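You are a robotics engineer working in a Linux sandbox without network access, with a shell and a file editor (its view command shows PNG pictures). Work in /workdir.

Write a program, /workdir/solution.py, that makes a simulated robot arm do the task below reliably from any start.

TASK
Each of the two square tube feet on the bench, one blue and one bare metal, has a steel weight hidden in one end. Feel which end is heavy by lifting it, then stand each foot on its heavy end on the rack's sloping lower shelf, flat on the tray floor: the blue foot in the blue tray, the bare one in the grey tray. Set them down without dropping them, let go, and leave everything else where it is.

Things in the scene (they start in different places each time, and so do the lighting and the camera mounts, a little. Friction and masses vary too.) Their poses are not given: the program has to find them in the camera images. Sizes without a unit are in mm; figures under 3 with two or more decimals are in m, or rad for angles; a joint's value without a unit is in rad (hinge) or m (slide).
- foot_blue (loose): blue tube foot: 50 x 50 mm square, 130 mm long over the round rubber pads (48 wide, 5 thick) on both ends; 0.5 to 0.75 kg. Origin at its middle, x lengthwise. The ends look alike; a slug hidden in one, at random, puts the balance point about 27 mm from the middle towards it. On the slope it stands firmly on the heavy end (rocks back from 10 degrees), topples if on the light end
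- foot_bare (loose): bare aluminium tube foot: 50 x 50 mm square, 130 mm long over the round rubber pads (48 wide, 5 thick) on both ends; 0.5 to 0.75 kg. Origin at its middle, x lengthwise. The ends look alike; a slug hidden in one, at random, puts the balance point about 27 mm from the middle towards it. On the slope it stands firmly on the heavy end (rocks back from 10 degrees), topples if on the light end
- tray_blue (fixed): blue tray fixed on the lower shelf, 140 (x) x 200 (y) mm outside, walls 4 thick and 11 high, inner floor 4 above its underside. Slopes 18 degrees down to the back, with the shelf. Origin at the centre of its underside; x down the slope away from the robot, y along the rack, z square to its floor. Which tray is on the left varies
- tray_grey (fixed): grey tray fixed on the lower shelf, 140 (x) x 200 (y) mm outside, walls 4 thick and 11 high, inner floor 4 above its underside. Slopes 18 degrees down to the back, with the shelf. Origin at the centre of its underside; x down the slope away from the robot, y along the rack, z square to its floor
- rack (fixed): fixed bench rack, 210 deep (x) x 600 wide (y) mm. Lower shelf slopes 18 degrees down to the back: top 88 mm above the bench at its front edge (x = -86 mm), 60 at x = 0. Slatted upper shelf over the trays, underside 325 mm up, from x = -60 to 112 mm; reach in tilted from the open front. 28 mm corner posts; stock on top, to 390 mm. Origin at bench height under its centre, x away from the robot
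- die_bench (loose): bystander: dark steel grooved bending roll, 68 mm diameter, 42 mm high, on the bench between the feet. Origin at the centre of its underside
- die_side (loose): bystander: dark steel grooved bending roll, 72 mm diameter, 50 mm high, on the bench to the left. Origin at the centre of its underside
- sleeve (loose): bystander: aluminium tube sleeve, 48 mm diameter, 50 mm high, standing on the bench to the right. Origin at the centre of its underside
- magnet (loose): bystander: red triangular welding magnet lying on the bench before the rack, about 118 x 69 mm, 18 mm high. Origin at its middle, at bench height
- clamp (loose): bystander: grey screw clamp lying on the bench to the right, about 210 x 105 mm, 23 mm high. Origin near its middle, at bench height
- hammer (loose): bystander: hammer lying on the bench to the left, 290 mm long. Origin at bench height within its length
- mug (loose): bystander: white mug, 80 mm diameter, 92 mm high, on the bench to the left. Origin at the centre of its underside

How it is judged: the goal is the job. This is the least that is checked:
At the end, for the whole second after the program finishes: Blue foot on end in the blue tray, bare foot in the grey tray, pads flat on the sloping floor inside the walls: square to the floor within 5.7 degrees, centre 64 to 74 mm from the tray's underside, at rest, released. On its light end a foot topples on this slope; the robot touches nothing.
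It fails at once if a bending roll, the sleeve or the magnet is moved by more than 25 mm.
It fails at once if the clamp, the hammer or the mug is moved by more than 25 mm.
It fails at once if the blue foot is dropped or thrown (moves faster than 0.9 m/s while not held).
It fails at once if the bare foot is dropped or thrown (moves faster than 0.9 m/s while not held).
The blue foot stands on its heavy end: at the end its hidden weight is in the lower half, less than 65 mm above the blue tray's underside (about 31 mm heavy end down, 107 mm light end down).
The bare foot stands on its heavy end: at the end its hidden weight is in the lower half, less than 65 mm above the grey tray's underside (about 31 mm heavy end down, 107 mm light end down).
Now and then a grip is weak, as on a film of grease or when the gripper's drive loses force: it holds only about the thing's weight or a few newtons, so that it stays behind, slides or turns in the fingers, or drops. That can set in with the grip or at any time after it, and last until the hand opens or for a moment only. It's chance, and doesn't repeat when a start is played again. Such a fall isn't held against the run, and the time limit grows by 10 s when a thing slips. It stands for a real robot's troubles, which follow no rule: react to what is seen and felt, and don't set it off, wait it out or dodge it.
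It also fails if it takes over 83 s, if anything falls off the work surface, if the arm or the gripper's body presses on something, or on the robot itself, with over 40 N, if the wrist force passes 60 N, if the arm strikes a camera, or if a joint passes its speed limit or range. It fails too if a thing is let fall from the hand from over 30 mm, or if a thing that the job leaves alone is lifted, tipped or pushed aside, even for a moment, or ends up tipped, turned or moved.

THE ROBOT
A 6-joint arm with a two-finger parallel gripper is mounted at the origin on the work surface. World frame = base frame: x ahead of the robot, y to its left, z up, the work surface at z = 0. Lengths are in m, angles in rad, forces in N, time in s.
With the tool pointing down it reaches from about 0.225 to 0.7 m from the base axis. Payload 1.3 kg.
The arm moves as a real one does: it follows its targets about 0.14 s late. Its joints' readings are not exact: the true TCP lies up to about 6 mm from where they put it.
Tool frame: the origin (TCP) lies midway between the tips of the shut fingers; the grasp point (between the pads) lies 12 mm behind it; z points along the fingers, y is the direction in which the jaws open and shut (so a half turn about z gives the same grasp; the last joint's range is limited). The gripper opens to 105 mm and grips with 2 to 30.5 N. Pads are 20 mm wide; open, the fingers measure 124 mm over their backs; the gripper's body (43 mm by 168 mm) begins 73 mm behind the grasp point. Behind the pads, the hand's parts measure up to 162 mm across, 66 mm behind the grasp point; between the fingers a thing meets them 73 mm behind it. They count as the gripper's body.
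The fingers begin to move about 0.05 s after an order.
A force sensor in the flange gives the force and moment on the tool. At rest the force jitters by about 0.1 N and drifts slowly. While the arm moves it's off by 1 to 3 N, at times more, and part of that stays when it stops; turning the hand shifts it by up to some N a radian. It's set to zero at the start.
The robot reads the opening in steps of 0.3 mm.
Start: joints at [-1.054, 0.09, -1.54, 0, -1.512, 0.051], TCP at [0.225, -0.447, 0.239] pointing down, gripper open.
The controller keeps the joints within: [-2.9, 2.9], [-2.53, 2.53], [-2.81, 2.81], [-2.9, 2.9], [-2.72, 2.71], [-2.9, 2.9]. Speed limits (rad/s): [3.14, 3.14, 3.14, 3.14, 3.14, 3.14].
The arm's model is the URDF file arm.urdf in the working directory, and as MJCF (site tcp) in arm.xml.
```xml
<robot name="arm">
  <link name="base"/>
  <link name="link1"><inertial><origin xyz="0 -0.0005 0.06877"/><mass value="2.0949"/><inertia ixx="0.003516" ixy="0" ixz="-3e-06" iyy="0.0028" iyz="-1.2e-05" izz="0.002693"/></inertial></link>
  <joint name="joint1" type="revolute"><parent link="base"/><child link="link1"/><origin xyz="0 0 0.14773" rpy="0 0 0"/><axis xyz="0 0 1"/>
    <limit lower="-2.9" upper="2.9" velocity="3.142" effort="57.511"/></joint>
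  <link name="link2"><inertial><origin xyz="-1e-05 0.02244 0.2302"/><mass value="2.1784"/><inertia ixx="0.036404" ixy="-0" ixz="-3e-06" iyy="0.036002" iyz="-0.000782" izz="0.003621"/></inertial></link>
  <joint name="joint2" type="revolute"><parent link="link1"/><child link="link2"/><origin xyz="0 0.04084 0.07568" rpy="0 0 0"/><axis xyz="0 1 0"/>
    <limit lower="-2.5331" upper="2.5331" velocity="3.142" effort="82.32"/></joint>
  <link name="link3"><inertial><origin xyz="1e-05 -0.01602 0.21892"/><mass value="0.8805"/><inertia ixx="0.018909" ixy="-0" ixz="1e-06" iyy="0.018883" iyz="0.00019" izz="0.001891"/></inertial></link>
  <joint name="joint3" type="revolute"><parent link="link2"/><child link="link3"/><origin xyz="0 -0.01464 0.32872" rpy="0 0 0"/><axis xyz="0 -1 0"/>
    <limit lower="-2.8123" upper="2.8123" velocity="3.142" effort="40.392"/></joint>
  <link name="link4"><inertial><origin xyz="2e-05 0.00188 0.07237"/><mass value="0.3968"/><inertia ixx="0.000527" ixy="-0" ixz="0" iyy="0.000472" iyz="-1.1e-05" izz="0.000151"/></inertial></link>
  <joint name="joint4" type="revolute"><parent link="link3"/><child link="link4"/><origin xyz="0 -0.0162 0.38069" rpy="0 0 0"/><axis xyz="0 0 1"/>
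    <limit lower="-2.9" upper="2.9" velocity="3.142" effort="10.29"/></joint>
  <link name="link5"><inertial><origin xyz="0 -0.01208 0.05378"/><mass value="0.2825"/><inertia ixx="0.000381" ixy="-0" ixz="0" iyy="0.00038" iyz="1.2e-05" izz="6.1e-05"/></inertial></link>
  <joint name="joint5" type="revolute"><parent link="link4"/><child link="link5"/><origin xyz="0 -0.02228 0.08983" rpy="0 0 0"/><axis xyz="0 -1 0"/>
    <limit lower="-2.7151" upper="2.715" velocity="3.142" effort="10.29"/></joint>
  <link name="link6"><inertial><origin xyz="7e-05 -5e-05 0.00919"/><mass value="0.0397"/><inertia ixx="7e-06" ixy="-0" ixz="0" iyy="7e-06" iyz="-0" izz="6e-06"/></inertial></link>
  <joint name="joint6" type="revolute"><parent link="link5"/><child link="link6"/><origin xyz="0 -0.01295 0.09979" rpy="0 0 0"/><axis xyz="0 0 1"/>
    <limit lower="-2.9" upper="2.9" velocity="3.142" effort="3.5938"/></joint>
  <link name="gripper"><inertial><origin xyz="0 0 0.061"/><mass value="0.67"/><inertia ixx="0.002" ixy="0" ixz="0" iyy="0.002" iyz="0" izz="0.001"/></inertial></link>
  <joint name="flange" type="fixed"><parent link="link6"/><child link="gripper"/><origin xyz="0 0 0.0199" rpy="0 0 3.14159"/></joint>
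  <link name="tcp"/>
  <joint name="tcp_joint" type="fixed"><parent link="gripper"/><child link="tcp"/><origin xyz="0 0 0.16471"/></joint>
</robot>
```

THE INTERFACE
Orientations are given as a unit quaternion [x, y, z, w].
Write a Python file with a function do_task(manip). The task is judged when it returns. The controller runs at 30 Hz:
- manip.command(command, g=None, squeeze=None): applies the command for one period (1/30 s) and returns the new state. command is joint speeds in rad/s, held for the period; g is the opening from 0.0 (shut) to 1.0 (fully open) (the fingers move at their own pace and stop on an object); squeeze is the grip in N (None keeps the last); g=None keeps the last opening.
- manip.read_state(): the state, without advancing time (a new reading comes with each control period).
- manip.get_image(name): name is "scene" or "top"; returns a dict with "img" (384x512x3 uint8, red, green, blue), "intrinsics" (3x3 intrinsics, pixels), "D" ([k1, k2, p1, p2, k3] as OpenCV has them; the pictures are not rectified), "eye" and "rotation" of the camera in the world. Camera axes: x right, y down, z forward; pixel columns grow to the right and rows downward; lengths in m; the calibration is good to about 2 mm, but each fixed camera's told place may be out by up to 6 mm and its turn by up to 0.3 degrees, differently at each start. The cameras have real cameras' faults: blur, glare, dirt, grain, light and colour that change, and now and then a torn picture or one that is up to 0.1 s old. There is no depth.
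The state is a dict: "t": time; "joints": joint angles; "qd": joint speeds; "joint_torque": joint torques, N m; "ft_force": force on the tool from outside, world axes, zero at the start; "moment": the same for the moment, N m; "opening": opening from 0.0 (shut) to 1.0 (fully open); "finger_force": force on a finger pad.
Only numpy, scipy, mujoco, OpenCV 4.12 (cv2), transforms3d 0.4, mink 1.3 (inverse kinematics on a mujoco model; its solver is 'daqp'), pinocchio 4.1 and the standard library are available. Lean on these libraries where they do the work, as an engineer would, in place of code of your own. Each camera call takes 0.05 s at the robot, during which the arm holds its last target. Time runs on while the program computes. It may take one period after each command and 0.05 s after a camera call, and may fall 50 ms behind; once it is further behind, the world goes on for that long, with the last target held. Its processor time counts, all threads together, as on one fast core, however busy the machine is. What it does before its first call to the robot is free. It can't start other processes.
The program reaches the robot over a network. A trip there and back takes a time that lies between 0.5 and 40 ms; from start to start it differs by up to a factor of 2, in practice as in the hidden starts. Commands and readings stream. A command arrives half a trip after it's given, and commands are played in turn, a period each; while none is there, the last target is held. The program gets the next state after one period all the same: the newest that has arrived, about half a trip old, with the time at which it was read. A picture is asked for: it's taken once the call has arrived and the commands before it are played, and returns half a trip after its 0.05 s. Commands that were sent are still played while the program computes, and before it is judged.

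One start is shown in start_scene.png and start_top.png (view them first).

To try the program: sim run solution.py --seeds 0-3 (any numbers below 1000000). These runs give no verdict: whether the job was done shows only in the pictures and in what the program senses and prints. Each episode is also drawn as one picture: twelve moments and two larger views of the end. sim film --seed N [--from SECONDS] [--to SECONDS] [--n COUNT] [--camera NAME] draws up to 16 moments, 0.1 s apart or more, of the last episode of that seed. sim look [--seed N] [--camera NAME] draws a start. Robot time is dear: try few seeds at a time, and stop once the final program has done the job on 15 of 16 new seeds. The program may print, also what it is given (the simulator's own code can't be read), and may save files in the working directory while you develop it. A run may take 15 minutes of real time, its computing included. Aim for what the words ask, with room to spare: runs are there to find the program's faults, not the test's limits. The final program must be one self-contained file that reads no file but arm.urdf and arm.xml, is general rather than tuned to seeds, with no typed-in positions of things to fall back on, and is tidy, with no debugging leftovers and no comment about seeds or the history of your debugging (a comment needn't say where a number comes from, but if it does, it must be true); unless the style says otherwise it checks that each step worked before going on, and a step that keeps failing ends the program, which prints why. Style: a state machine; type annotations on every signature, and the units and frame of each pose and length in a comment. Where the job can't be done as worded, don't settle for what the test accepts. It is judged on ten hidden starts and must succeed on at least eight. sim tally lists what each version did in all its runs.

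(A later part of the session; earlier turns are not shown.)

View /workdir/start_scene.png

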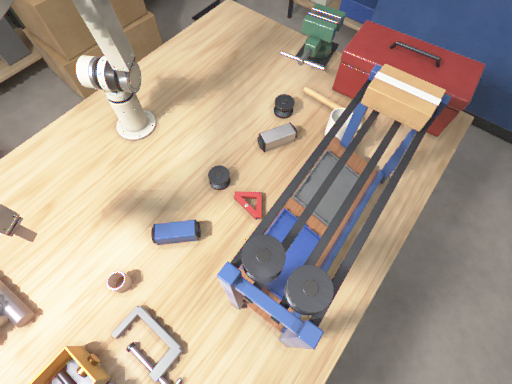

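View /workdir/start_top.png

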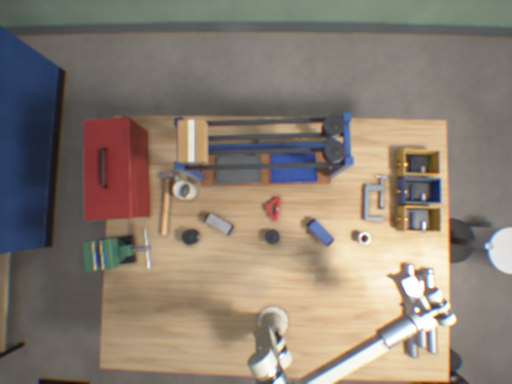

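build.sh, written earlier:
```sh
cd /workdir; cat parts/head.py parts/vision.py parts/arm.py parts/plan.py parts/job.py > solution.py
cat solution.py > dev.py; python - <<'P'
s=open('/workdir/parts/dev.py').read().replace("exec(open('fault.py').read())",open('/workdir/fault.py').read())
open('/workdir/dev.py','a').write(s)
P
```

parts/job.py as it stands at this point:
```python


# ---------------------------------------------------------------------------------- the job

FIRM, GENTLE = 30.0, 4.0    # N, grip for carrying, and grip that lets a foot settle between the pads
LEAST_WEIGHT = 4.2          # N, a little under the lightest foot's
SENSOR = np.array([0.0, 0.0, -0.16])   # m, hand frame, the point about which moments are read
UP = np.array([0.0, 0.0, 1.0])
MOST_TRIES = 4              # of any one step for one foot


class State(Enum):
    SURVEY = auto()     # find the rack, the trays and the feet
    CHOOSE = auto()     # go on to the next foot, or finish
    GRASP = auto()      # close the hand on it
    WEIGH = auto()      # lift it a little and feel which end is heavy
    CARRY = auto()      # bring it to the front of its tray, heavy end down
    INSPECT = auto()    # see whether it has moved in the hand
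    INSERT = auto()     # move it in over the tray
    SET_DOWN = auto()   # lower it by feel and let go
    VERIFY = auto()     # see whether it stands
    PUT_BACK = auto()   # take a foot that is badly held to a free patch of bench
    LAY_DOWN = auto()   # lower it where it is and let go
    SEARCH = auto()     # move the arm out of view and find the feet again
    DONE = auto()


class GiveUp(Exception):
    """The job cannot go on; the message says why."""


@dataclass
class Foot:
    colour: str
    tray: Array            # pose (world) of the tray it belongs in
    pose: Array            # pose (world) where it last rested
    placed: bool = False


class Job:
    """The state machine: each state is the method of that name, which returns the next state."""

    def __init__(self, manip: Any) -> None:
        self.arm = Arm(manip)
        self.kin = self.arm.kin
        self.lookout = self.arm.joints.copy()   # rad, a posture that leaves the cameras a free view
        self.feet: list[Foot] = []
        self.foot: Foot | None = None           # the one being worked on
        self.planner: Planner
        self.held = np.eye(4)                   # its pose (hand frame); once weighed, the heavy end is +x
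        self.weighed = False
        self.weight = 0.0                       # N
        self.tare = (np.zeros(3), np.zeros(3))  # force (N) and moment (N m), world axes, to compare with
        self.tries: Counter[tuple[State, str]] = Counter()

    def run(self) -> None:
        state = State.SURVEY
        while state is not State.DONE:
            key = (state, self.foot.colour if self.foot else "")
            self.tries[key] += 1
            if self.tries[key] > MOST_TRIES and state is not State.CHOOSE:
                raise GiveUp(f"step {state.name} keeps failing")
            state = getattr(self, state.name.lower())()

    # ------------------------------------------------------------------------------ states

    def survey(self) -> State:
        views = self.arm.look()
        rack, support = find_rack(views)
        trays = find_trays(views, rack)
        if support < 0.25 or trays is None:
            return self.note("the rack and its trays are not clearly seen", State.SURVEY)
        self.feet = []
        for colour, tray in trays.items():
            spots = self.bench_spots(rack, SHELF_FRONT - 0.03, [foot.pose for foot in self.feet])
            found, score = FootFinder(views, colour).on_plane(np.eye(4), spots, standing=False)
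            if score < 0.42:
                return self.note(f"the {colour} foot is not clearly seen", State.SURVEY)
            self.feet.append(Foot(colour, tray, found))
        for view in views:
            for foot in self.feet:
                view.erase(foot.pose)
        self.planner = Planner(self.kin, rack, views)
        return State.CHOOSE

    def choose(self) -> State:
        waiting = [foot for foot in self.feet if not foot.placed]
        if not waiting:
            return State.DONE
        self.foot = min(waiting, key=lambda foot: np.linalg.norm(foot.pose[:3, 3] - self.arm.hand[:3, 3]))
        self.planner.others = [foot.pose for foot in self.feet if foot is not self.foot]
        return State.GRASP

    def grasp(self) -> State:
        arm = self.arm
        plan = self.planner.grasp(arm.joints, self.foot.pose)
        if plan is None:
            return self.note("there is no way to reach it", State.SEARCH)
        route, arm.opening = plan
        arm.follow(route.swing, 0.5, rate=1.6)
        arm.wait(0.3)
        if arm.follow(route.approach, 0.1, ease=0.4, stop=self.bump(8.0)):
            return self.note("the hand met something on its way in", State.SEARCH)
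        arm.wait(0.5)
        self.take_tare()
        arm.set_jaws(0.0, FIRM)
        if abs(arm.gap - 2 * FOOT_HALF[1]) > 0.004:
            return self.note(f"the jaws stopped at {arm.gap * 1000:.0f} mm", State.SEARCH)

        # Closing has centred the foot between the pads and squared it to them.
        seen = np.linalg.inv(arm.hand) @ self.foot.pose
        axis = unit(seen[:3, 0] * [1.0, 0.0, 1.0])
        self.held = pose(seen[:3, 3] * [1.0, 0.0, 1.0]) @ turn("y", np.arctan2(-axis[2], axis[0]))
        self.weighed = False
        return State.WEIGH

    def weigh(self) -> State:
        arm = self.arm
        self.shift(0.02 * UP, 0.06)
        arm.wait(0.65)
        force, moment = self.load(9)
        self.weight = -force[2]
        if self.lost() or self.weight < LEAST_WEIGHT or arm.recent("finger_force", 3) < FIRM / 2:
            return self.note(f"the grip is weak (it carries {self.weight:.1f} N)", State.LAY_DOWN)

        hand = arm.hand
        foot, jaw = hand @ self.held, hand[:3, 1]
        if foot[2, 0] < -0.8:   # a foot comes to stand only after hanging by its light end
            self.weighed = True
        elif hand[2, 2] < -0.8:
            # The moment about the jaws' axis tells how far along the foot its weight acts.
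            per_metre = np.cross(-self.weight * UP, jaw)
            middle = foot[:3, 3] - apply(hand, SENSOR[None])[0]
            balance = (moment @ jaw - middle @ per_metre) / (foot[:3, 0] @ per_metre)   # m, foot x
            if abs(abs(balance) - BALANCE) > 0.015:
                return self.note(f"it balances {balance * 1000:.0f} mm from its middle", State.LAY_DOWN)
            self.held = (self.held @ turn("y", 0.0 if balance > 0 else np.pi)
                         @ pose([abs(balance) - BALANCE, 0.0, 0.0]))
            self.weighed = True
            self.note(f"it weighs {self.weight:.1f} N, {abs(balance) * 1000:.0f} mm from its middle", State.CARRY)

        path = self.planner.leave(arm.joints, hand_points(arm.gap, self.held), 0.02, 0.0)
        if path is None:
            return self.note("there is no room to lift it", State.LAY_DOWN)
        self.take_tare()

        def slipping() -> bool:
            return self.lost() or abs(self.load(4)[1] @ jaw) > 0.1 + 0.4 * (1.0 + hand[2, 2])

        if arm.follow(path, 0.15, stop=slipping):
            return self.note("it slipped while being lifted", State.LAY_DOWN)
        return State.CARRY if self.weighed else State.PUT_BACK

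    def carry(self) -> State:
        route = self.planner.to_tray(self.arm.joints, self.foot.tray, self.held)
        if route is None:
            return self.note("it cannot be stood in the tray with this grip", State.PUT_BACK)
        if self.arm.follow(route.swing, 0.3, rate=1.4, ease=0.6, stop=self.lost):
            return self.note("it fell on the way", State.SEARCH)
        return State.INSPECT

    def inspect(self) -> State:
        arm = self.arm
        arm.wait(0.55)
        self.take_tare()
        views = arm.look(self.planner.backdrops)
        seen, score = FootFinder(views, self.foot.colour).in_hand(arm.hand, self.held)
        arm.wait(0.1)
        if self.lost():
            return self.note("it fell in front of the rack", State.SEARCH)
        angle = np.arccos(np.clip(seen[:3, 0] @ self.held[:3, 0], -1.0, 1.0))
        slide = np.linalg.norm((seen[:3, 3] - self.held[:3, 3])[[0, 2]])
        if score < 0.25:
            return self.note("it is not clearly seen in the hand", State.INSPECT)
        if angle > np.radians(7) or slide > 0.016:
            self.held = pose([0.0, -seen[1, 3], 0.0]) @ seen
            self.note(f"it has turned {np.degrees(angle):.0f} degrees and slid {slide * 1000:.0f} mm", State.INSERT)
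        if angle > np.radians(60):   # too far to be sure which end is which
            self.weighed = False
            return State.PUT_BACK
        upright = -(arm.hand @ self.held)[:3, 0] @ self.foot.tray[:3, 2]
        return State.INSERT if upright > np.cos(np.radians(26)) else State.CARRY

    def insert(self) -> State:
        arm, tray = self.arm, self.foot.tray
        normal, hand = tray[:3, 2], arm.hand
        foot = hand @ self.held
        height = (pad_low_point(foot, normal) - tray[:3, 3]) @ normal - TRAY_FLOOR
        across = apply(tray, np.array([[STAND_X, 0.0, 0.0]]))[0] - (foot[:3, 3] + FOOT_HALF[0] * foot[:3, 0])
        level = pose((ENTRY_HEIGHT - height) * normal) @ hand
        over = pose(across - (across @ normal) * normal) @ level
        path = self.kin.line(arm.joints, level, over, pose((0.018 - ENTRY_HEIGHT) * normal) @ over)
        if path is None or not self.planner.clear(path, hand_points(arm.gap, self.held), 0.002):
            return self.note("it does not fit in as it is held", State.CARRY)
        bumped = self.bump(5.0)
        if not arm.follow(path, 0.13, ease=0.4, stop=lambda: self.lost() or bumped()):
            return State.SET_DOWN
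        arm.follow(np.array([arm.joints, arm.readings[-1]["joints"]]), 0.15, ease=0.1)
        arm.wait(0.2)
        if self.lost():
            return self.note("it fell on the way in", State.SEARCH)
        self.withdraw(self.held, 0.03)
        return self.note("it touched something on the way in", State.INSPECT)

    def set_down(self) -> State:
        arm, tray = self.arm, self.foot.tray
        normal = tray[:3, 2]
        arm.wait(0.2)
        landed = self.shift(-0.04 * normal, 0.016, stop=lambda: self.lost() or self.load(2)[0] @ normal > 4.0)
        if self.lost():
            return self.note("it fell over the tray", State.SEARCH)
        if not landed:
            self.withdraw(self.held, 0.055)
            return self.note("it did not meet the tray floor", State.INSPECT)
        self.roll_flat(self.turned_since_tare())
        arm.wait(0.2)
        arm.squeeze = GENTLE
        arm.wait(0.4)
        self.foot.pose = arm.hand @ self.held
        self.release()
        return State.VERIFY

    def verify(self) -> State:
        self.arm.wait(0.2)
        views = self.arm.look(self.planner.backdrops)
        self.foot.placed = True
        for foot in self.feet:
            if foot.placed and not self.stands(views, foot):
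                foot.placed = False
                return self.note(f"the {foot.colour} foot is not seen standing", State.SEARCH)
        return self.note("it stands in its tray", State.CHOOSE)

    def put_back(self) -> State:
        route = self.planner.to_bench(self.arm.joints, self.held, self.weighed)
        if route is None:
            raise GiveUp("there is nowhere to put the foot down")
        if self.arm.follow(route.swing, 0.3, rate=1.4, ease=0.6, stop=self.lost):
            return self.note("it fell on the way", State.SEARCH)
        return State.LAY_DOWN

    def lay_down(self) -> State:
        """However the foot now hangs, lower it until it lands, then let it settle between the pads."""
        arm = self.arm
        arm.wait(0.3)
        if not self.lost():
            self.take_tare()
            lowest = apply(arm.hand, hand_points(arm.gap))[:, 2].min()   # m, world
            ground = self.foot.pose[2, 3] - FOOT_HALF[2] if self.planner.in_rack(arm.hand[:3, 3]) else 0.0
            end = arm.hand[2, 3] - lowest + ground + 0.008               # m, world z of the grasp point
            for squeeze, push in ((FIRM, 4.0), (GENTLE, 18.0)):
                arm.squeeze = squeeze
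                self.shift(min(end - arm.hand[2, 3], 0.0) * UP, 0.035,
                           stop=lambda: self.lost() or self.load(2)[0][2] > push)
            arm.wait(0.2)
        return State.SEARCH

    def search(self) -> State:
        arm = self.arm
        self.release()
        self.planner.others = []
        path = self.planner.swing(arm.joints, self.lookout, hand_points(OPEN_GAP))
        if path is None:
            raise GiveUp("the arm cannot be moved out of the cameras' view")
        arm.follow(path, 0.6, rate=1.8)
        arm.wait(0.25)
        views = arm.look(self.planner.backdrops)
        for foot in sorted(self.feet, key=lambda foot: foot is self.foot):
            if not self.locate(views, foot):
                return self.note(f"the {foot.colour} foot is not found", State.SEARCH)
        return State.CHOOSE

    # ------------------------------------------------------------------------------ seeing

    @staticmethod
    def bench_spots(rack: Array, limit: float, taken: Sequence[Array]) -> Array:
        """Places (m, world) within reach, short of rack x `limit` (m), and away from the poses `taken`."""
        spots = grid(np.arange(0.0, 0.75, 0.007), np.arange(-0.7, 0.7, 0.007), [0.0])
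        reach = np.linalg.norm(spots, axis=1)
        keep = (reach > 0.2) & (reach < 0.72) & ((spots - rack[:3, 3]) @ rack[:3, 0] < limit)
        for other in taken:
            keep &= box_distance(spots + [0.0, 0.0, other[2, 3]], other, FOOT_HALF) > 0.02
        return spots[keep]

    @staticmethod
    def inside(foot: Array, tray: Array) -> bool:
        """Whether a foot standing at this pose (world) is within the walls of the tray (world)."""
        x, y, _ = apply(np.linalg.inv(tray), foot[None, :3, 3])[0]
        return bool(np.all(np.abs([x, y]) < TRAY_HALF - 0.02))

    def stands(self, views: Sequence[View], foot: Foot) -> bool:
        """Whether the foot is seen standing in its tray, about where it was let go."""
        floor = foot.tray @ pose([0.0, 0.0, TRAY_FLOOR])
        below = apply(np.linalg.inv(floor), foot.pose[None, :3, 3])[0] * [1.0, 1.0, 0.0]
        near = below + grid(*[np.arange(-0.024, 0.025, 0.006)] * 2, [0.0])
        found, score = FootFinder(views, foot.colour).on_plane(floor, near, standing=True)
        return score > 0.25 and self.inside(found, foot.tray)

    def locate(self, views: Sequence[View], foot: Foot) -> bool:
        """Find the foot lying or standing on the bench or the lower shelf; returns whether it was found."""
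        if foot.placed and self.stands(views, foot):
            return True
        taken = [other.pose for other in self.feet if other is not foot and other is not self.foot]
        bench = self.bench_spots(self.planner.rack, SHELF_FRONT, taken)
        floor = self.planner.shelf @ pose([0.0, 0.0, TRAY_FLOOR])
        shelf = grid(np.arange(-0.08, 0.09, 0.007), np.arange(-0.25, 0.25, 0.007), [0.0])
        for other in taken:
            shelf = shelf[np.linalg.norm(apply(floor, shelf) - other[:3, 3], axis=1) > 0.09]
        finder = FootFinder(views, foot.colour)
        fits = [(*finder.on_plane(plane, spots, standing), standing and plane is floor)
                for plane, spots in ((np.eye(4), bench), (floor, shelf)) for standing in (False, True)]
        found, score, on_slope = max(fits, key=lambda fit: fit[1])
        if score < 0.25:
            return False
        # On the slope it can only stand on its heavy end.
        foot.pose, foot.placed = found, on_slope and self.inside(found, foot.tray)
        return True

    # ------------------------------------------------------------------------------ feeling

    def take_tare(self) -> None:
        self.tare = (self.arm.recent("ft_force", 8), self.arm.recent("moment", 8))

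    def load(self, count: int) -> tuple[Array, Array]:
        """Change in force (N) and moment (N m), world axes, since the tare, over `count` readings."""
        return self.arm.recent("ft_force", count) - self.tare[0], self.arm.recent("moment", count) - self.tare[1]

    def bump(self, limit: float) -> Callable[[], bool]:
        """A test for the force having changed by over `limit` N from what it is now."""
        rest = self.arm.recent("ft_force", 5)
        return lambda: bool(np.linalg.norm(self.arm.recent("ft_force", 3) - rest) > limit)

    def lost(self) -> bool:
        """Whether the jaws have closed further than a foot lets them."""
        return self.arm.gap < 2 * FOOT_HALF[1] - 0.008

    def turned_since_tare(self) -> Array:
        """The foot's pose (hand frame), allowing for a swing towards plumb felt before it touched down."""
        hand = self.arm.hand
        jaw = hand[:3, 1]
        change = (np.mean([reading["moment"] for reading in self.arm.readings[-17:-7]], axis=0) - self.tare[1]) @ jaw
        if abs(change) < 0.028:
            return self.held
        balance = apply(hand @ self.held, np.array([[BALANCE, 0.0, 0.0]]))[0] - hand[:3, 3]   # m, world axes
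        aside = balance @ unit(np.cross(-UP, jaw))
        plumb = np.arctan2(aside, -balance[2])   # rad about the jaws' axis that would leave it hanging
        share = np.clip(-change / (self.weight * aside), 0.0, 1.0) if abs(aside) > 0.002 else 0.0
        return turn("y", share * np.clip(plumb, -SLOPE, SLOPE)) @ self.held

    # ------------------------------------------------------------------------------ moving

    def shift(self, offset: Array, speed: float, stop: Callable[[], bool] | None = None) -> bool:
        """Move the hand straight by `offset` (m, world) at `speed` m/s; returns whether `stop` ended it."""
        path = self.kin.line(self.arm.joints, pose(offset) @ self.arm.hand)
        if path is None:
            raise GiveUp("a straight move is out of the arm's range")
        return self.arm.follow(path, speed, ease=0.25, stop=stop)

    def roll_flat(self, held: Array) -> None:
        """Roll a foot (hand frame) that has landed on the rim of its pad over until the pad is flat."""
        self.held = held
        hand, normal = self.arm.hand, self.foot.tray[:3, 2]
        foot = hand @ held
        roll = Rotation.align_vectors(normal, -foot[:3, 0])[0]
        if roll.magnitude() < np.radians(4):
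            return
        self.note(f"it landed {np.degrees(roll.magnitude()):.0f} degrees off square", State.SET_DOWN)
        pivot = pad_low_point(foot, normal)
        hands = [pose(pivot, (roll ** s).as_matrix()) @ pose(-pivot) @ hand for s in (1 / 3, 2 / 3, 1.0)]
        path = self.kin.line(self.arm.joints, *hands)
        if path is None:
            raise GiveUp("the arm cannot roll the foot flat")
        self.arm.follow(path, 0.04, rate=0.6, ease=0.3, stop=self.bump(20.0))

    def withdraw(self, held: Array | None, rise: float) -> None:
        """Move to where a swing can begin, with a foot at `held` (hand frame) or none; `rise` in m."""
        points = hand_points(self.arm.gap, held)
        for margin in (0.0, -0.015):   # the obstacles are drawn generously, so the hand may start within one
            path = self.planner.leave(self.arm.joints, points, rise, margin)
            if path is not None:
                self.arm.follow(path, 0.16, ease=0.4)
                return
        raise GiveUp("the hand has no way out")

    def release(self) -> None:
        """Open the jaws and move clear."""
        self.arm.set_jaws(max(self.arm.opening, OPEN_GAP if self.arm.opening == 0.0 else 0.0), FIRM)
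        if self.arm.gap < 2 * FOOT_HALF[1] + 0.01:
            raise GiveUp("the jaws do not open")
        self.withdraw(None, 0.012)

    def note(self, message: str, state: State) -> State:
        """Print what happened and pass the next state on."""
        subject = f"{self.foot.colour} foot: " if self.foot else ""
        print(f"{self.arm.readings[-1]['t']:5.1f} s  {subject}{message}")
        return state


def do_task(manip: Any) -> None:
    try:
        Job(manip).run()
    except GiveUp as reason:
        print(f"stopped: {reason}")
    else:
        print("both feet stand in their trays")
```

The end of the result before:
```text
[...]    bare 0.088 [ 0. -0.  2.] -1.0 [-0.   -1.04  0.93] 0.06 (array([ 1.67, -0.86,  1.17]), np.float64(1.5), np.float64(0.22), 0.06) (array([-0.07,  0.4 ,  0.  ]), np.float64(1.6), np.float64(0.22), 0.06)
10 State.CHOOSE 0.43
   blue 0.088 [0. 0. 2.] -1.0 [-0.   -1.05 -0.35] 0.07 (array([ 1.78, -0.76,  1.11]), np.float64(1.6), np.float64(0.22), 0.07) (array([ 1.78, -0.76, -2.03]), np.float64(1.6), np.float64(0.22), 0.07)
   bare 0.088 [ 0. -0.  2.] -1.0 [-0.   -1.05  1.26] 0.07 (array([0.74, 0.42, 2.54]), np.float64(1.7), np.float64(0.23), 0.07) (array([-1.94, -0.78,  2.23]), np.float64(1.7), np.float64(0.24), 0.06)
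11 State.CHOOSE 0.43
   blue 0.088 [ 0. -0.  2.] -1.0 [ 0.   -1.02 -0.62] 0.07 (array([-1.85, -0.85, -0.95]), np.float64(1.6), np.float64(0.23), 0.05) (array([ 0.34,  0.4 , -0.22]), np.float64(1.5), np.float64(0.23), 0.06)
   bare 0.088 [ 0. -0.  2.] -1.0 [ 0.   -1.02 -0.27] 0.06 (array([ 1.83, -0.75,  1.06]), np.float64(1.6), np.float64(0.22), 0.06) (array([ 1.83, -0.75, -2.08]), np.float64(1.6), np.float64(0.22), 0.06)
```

```bash
cd /workdir; python - <<'E'
s=open('parts/job.py').read()
s=s.replace("self.arm.set_jaws(max(self.arm.opening, OPEN_GAP if self.arm.opening == 0.0 else 0.0), FIRM)","self.arm.set_jaws(self.open_gap, FIRM)")
s=s.replace("        route, arm.opening = plan\n","        route, self.open_gap = plan\n        arm.opening = self.open_gap\n")
s=s.replace("        self.weighed = False\n        self.weight","        self.open_gap = OPEN_GAP                # m, how far there is room to open the jaws around it\n        self.weighed = False\n        self.weight")
s=s.replace("+ ground + 0.008 ","+ ground + 0.012 ")
open('parts/job.py','w').write(s)
E
sh build.sh; sim run dev.py --seeds 12-17
```

```text
seed 12: ran (55.96 s, 2.4 s of it while the program computed)
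  peaks (forces smoothed over 0.04 s; joint_speed as a share of its limit): {'wrist_N': 7.99, 'joint_speed': 0.54}
  printed:
    tag 87140294
          fit survey [0.427 0.216 0.025] [-0.98  0.2   0.  ] 0.68
          fit survey [ 0.459 -0.244  0.025] [0.5  0.87 0.  ] 0.63
      6.5 s  bare foot: it weighs 7.4 N, 27 mm from its middle
          in_hand [0.01  0.004 0.004] -0.3 0.5
          touchdown dm 0.006 h 2.3 q [ 0.48  0.54 -1.79 -1.83 -0.88 -0.94]
          fit verify [0.71  0.151 0.133] [-0.31  0.02 -0.95] 0.2
     17.7 s  bare foot: the bare foot is not seen standing
          fit search [0.427 0.216 0.025] [-0.98  0.2   0.  ] 0.68
          fit search [0.456 0.217 0.065] [ 0.  0. -1.] 0.31
          fit search [0.764 0.199 0.074] [ 0.3   0.95 -0.08] 0.14
          fit search [0.705 0.151 0.134] [-0.31  0.02 -0.95] 0.18
          fit search [0.428 0.221 0.025] [-0.97  0.23  0.  ] 0.55
          fit search [0.43  0.179 0.065] [-0.  0. -1.] 0.26
          fit search [0.763 0.205 0.075] [ 0.28  0.96 -0.07] 0.14
          fit search [0.708 0.153 0.134] [-0.31  0.02 -0.95] 0.21
     28.1 s  blue foot: it weighs 6.4 N, 16 mm from its middle
          in_hand [0.02  0.    0.004] -1.4 0.44
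     32.6 s  blue foot: it has turned 1 degrees and slid 20 mm
          touchdown dm -0.002 h -10.4 q [-0.38  0.37 -1.89  1.95 -0.72  0.96]
          fit verify [ 0.689 -0.069  0.136] [-0.31  0.02 -0.95] 0.27
     39.9 s  blue foot: it stands in its tray
     45.0 s  bare foot: the jaws stopped at 1 mm
          fit search [ 0.689 -0.071  0.136] [-0.31  0.02 -0.95] 0.31
          fit search [ 0.067 -0.469  0.025] [0.95 0.32 0.  ] 0.07
          fit search [ 0.081 -0.477  0.065] [-0.  0. -1.] 0.09
          fit search [ 0.712 -0.001  0.088] [ 0.06  1.   -0.  ] 0.17
          fit search [0.708 0.153 0.134] [-0.31  0.02 -0.95] 0.22
     49.0 s  bare foot: the bare foot is not found
          fit search [ 0.689 -0.071  0.136] [-0.31  0.02 -0.95] 0.31
          fit search [ 0.071 -0.478  0.025] [0.96 0.29 0.  ] 0.1
          fit search [ 0.083 -0.476  0.065] [ 0.  0. -1.] 0.11
          fit search [0.713 0.001 0.087] [ 0.06  1.   -0.  ] 0.17
          fit search [0.708 0.154 0.134] [-0.31  0.02 -0.95] 0.22
     51.3 s  bare foot: the bare foot is not found
          fit search [ 0.689 -0.071  0.136] [-0.31  0.02 -0.95] 0.31
          fit search [ 0.071 -0.478  0.025] [0.96 0.29 0.  ] 0.1
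          fit search [ 0.078 -0.47   0.065] [ 0. -0. -1.] 0.11
          fit search [0.713 0.    0.087] [ 0.06  1.   -0.  ] 0.17
          fit search [0.706 0.153 0.134] [-0.31  0.02 -0.95] 0.22
     53.8 s  bare foot: the bare foot is not found
    GIVEUP step SEARCH keeps failing
    survey@0.0 choose@0.0 grasp@0.0 weigh@5.2 carry@7.7 inspect@10.0 insert@11.3 set_down@13.1 verify@17.5 search@17.7 choose@21.0 grasp@21.0 weigh@26.9 carry@29.3 inspect@31.4 insert@32.6 set_down@34.5 verify@39.7 choose@39.9 grasp@39.9 search@45.0 search@49.0 search@51.3
seed 13: ran (51.11 s, 5.27 s of it while the program computed)
  peaks (forces smoothed over 0.04 s; joint_speed as a share of its limit): {'wrist_N': 7.98, 'joint_speed': 0.57}
  printed:
    tag 63754000
          fit survey [0.434 0.255 0.025] [0.99 0.1  0.  ] 0.66
          fit survey [ 0.415 -0.195  0.025] [0.03 1.   0.  ] 0.61
      5.9 s  bare foot: it weighs 6.1 N, 22 mm from its middle
          in_hand [ 0.004 -0.002 -0.001] -1.0 0.48
          touchdown dm -0.008 h 9.4 q [ 0.38  0.4  -1.84  0.92  0.51  2.42]
          fit verify [0.708 0.153 0.135] [-0.31  0.01 -0.95] 0.43
     16.5 s  bare foot: it stands in its tray
     22.7 s  blue foot: it weighs 6.6 N, 25 mm from its middle
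          in_hand [ 0.001 -0.002 -0.02 ] 18.8 0.42
     27.4 s  blue foot: it has turned 19 degrees and slid 20 mm
          touchdown dm 0.0 h 5.8 q [-0.33  0.51 -1.72  1.94 -0.68  0.99]
     31.4 s  blue foot: it landed 19 degrees off square
          fit verify [ 0.72  -0.043  0.128] [-0.31  0.01 -0.95] 0.11
     35.4 s  blue foot: the blue foot is not seen standing
          fit search [0.708 0.153 0.135] [-0.31  0.01 -0.95] 0.33
          fit search [ 0.091 -0.457  0.025] [0.95 0.3  0.  ] 0.06
          fit search [ 0.046 -0.471  0.065] [ 0.  0. -1.] 0.06
          fit search [ 0.8   -0.028  0.061] [ 0.9   0.33 -0.29] 0.31
          fit search [ 0.814 -0.03   0.098] [-0.31  0.01 -0.95] 0.33
     38.5 s  blue foot: there is no way to reach it
          fit search [0.707 0.154 0.135] [-0.31  0.01 -0.95] 0.33
          fit search [ 0.088 -0.455  0.025] [0.95 0.32 0.  ] 0.06
          fit search [ 0.047 -0.471  0.065] [ 0.  0. -1.] 0.07
          fit search [ 0.799 -0.028  0.061] [ 0.9   0.33 -0.29] 0.31
          fit search [ 0.817 -0.035  0.097] [-0.31  0.01 -0.95] 0.33
     42.1 s  blue foot: there is no way to reach it
          fit search [0.708 0.154 0.135] [-0.31  0.01 -0.95] 0.33
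          fit search [ 0.01  -0.485  0.025] [0.94 0.34 0.  ] 0.07
          fit search [ 0.045 -0.471  0.065] [ 0.  0. -1.] 0.07
          fit search [ 0.799 -0.028  0.061] [ 0.89  0.35 -0.29] 0.31
          fit search [ 0.817 -0.035  0.097] [-0.31  0.01 -0.95] 0.32
     45.7 s  blue foot: there is no way to reach it
          fit search [0.707 0.154 0.135] [-0.31  0.01 -0.95] 0.34
          fit search [ 0.009 -0.484  0.025] [0.93 0.36 0.  ] 0.07
          fit search [ 0.047 -0.471  0.065] [ 0.  0. -1.] 0.07
          fit search [ 0.799 -0.028  0.061] [ 0.9   0.34 -0.29] 0.32
          fit search [ 0.816 -0.029  0.097] [-0.31  0.01 -0.95] 0.33
    GIVEUP step GRASP keeps failing
    survey@0.0 choose@0.0 grasp@0.0 weigh@4.7 carry@7.1 inspect@9.4 insert@10.7 set_down@12.4 verify@16.3 choose@16.5 grasp@16.5 weigh@21.5 carry@23.9 inspect@26.1 insert@27.4 set_down@29.5 verify@35.2 search@35.4 choose@38.5 grasp@38.5 search@38.5 choose@42.1 grasp@42.1 search@42.1 choose@45.7 grasp@45.7 search@45.7 choose@48.9
seed 14: ran (35.76 s, 0.85 s of it while the program computed)
  peaks (forces smoothed over 0.04 s; joint_speed as a share of its limit): {'wrist_N': 8.07, 'joint_speed': 0.5}
  printed:
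    tag 09823807
          fit survey [ 0.442 -0.178  0.025] [0.13 0.99 0.  ] 0.61
          fit survey [0.444 0.219 0.025] [-0.97  0.24  0.  ] 0.65
      6.3 s  blue foot: it weighs 6.4 N, 26 mm from its middle
          in_hand [0.008 0.005 0.   ] -3.4 0.66
          touchdown dm 0.01 h 7.9 q [ 0.26  0.33 -1.95  0.47  0.43  2.77]
          fit verify [0.703 0.109 0.133] [-0.31 -0.02 -0.95] 0.46
     16.9 s  blue foot: it stands in its tray
     23.1 s  bare foot: it weighs 7.4 N, 26 mm from its middle
          in_hand [ 0.015  0.005 -0.002] 0.3 0.53
          touchdown dm 0.004 h 8.1 q [-0.49  0.51 -1.67  1.7  -0.86  1.13]
          fit verify [0.703 0.108 0.133] [-0.31 -0.02 -0.95] 0.43
          fit verify [ 0.711 -0.122  0.134] [-0.31 -0.02 -0.95] 0.4
     33.8 s  bare foot: it stands in its tray
    DONE
    survey@0.0 choose@0.0 grasp@0.0 weigh@5.1 carry@7.5 inspect@9.6 insert@10.9 set_down@12.7 verify@16.7 choose@16.9 grasp@16.9 weigh@21.8 carry@24.3 inspect@26.4 insert@27.8 set_down@29.5 verify@33.6 choose@33.8
seed 15: ran (56.61 s, 2.5 s of it while the program computed)
  peaks (forces smoothed over 0.04 s; joint_speed as a share of its limit): {'wrist_N': 8.06, 'joint_speed': 0.57}
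  printed:
    tag 41686135
          fit survey [0.457 0.183 0.025] [-0.76  0.65  0.  ] 0.7
          fit survey [ 0.422 -0.221  0.025] [-0.5   0.87  0.  ] 0.66
      6.1 s  bare foot: it weighs 6.9 N, 27 mm from its middle
          in_hand [0.013 0.    0.009] -9.0 0.44
     10.2 s  bare foot: it has turned 9 degrees and slid 16 mm
          touchdown dm 0.012 h -6.6 q [-0.08  0.36 -1.96 -0.02  0.44  0.01]
     14.8 s  bare foot: it landed 9 degrees off square
          fit verify [ 0.722 -0.072  0.127] [-0.31  0.02 -0.95] 0.11
     18.3 s  bare foot: the bare foot is not seen standing
          fit search [0.457 0.183 0.025] [-0.76  0.65  0.  ] 0.71
          fit search [0.439 0.198 0.065] [-0.  0. -1.] 0.33
          fit search [ 0.805 -0.083  0.057] [ 0.95  0.01 -0.31] 0.17
          fit search [ 0.813 -0.091  0.097] [-0.31  0.02 -0.95] 0.17
          fit search [0.456 0.181 0.025] [ 0.76 -0.65 -0.  ] 0.56
          fit search [0.506 0.125 0.065] [ 0.  0. -1.] 0.21
          fit search [ 0.8   -0.079  0.059] [ 0.95 -0.05 -0.31] 0.35
          fit search [ 0.811 -0.084  0.097] [-0.31  0.02 -0.95] 0.3
     28.6 s  bare foot: it weighs 6.1 N, 24 mm from its middle
          in_hand [ 0.013  0.001 -0.   ] -0.2 0.61
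          touchdown dm 0.013 h 9.6 q [-0.08  0.3  -2.02 -0.02  0.44  0.01]
          fit verify [ 0.695 -0.08   0.135] [-0.31  0.02 -0.95] 0.41
     38.5 s  bare foot: it stands in its tray
     43.6 s  blue foot: the jaws stopped at 1 mm
          fit search [ 0.695 -0.08   0.135] [-0.31  0.02 -0.95] 0.39
          fit search [0.43  0.187 0.025] [0.04 1.   0.  ] 0.04
          fit search [ 0.137 -0.439  0.065] [ 0.  0. -1.] 0.05
          fit search [ 0.8   -0.083  0.059] [ 0.95  0.09 -0.31] 0.21
          fit search [ 0.813 -0.091  0.096] [-0.31  0.02 -0.95] 0.17
     47.5 s  blue foot: the blue foot is not found
          fit search [ 0.695 -0.079  0.135] [-0.31  0.02 -0.95] 0.39
          fit search [ 0.06  -0.461  0.025] [0.96 0.28 0.  ] 0.05
          fit search [ 0.085 -0.454  0.065] [ 0.  0. -1.] 0.06
          fit search [ 0.799 -0.083  0.059] [ 0.95  0.08 -0.31] 0.21
          fit search [ 0.813 -0.091  0.097] [-0.31  0.02 -0.95] 0.17
     49.9 s  blue foot: the blue foot is not found
          fit search [ 0.695 -0.08   0.135] [-0.31  0.02 -0.95] 0.39
          fit search [ 0.059 -0.461  0.025] [0.96 0.28 0.  ] 0.05
          fit search [ 0.051 -0.462  0.065] [-0.  0. -1.] 0.06
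          fit search [ 0.799 -0.083  0.059] [ 0.95  0.08 -0.31] 0.21
          fit search [ 0.81  -0.085  0.098] [-0.31  0.02 -0.95] 0.14
     52.3 s  blue foot: the blue foot is not found
          fit search [ 0.695 -0.08   0.135] [-0.31  0.02 -0.95] 0.39
          fit search [ 0.059 -0.461  0.025] [0.96 0.28 0.  ] 0.05
          fit search [ 0.051 -0.463  0.065] [-0.  0. -1.] 0.06
          fit search [ 0.8   -0.083  0.059] [ 0.95  0.09 -0.31] 0.21
          fit search [ 0.813 -0.091  0.097] [-0.31  0.02 -0.95] 0.17
     54.6 s  blue foot: the blue foot is not found
    GIVEUP step SEARCH keeps failing
    survey@0.0 choose@0.0 grasp@0.0 weigh@4.8 carry@7.3 inspect@9.0 insert@10.2 set_down@12.2 verify@18.1 search@18.3 choose@21.5 grasp@21.5 weigh@27.4 carry@29.8 inspect@31.6 insert@32.7 set_down@34.4 verify@38.3 choose@38.5 grasp@38.5 search@43.6 search@47.5 search@49.9 search@52.3
seed 16: ran (51.95 s, 2.26 s of it while the program computed)
  peaks (forces smoothed over 0.04 s; joint_speed as a share of its limit): {'wrist_N': 17.52, 'joint_speed': 0.56}
  printed:
    tag 65127030
          fit survey [0.446 0.265 0.025] [0.52 0.86 0.  ] 0.58
          fit survey [ 0.419 -0.233  0.025] [-0.96  0.27  0.  ] 0.61
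      6.0 s  bare foot: it weighs 6.2 N, 21 mm from its middle
          in_hand [0.014 0.    0.003] 0.0 0.5
          touchdown dm -0.011 h 8.6 q [ 0.36  0.47 -1.88 -1.98 -0.79 -0.86]
          fit verify [0.7   0.099 0.137] [-0.31  0.01 -0.95] 0.19
     16.7 s  bare foot: the bare foot is not seen standing
          fit search [0.446 0.265 0.025] [0.53 0.85 0.  ] 0.58
          fit search [0.434 0.237 0.065] [ 0.  0. -1.] 0.27
          fit search [0.768 0.139 0.073] [ 0.37  0.92 -0.11] 0.14
          fit search [0.701 0.099 0.137] [-0.31  0.01 -0.95] 0.15
          fit search [0.448 0.265 0.025] [0.51 0.86 0.  ] 0.56
          fit search [0.491 0.243 0.065] [-0. -0. -1.] 0.19
          fit search [0.744 0.148 0.081] [ 0.05  1.   -0.01] 0.16
          fit search [0.706 0.098 0.135] [-0.31  0.01 -0.95] 0.19
     27.4 s  blue foot: it weighs 5.9 N, 24 mm from its middle
          in_hand [-0.001 -0.002 -0.025] 24.4 0.4
     31.9 s  blue foot: it has turned 24 degrees and slid 25 mm
          touchdown dm -0.013 h 10.9 q [-0.4   0.57 -1.63  1.84 -0.73  1.07]
     35.7 s  blue foot: it landed 24 degrees off square
          fit verify [ 0.665 -0.089  0.147] [-0.31  0.01 -0.95] 0.14
     39.8 s  blue foot: the blue foot is not seen standing
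          fit search [ 0.455 -0.217  0.025] [0.31 0.95 0.  ] 0.04
          fit search [ 0.401 -0.2    0.065] [ 0.  0. -1.] 0.05
          fit search [ 0.816 -0.081  0.056] [ 0.91  0.3  -0.29] 0.28
          fit search [ 0.813 -0.084  0.099] [-0.31  0.01 -0.95] 0.24
          fit search [0.446 0.296 0.025] [0.38 0.92 0.  ] 0.04
          fit search [0.462 0.234 0.065] [ 0.  0. -1.] 0.04
          fit search [0.766 0.139 0.074] [ 0.37  0.92 -0.11] 0.14
          fit search [0.705 0.098 0.135] [-0.31  0.01 -0.95] 0.16
     43.0 s  blue foot: the blue foot is not found
          fit search [ 0.444 -0.228  0.025] [0.03 1.   0.  ] 0.05
          fit search [ 0.4   -0.202  0.065] [ 0. -0. -1.] 0.06
          fit search [ 0.813 -0.074  0.057] [ 0.85  0.46 -0.27] 0.25
          fit search [ 0.813 -0.084  0.099] [-0.31  0.01 -0.95] 0.24
          fit search [ 0.444 -0.228  0.025] [0.03 1.   0.  ] 0.04
          fit search [ 0.455 -0.219  0.065] [ 0.  0. -1.] 0.04
          fit search [0.764 0.14  0.075] [ 0.34  0.93 -0.1 ] 0.14
          fit search [0.707 0.099 0.135] [-0.31  0.01 -0.95] 0.16
     45.4 s  blue foot: the blue foot is not found
          fit search [ 0.448 -0.232  0.025] [0.22 0.98 0.  ] 0.04
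          fit search [ 0.415 -0.206  0.065] [-0.  0. -1.] 0.04
          fit search [ 0.813 -0.075  0.057] [ 0.86  0.44 -0.27] 0.25
          fit search [ 0.813 -0.084  0.099] [-0.31  0.01 -0.95] 0.24
     47.7 s  blue foot: the bare foot is not found
          fit search [ 0.499 -0.236  0.025] [0.87 0.49 0.  ] 0.04
          fit search [0.489 0.262 0.065] [-0.  0. -1.] 0.04
          fit search [ 0.813 -0.075  0.057] [ 0.86  0.43 -0.28] 0.25
          fit search [ 0.813 -0.084  0.099] [-0.31  0.01 -0.95] 0.24
     49.9 s  blue foot: the bare foot is not found
    GIVEUP step SEARCH keeps failing
    survey@0.0 choose@0.0 grasp@0.0 weigh@4.8 carry@7.2 inspect@9.6 insert@10.7 set_down@12.5 verify@16.5 search@16.7 choose@20.1 grasp@20.1 weigh@26.1 carry@28.6 inspect@30.8 insert@31.9 set_down@34.1 verify@39.6 search@39.8 search@43.0 search@45.4 search@47.7
seed 17: ran (41.76 s, 0.43 s of it while the program computed)
  peaks (forces smoothed over 0.04 s; joint_speed as a share of its limit): {'wrist_N': 8.18, 'joint_speed': 0.5}
  printed:
    tag 51389710
          fit survey [0.459 0.257 0.025] [0.92 0.39 0.  ] 0.64
          fit survey [ 0.443 -0.265  0.025] [0.5  0.86 0.  ] 0.67
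      6.4 s  bare foot: it weighs 6.8 N, 26 mm from its middle
          in_hand [ 0.031 -0.008  0.001] -2.7 0.42
     10.6 s  bare foot: it has turned 3 degrees and slid 31 mm
     17.4 s  bare foot: it did not meet the tray floor
          in_hand [-0.007 -0.008 -0.   ] -0.8 0.41
     25.1 s  bare foot: it did not meet the tray floor
          in_hand [-0.001 -0.009 -0.   ] -0.8 0.42
     32.8 s  bare foot: it did not meet the tray floor
          in_hand [-0.006 -0.008 -0.   ] -0.8 0.41
     40.4 s  bare foot: it did not meet the tray floor
    GIVEUP step INSPECT keeps failing
    survey@0.0 choose@0.0 grasp@0.0 weigh@5.1 carry@7.6 inspect@9.5 insert@10.6 set_down@12.6 inspect@17.4 insert@18.6 set_down@20.3 inspect@25.1 insert@26.2 set_down@28.0 inspect@32.8 insert@33.9 set_down@35.7
seed 12 drawn, picture: /workdir/pics/film_19_12.png
seed 13 drawn, picture: /workdir/pics/film_19_13.png
seed 14 drawn, picture: /workdir/pics/film_19_14.png
seed 15 drawn, picture: /workdir/pics/film_19_15.png
seed 16 drawn, picture: /workdir/pics/film_19_16.png
seed 17 drawn, picture: /workdir/pics/film_19_17.png
6 run
```

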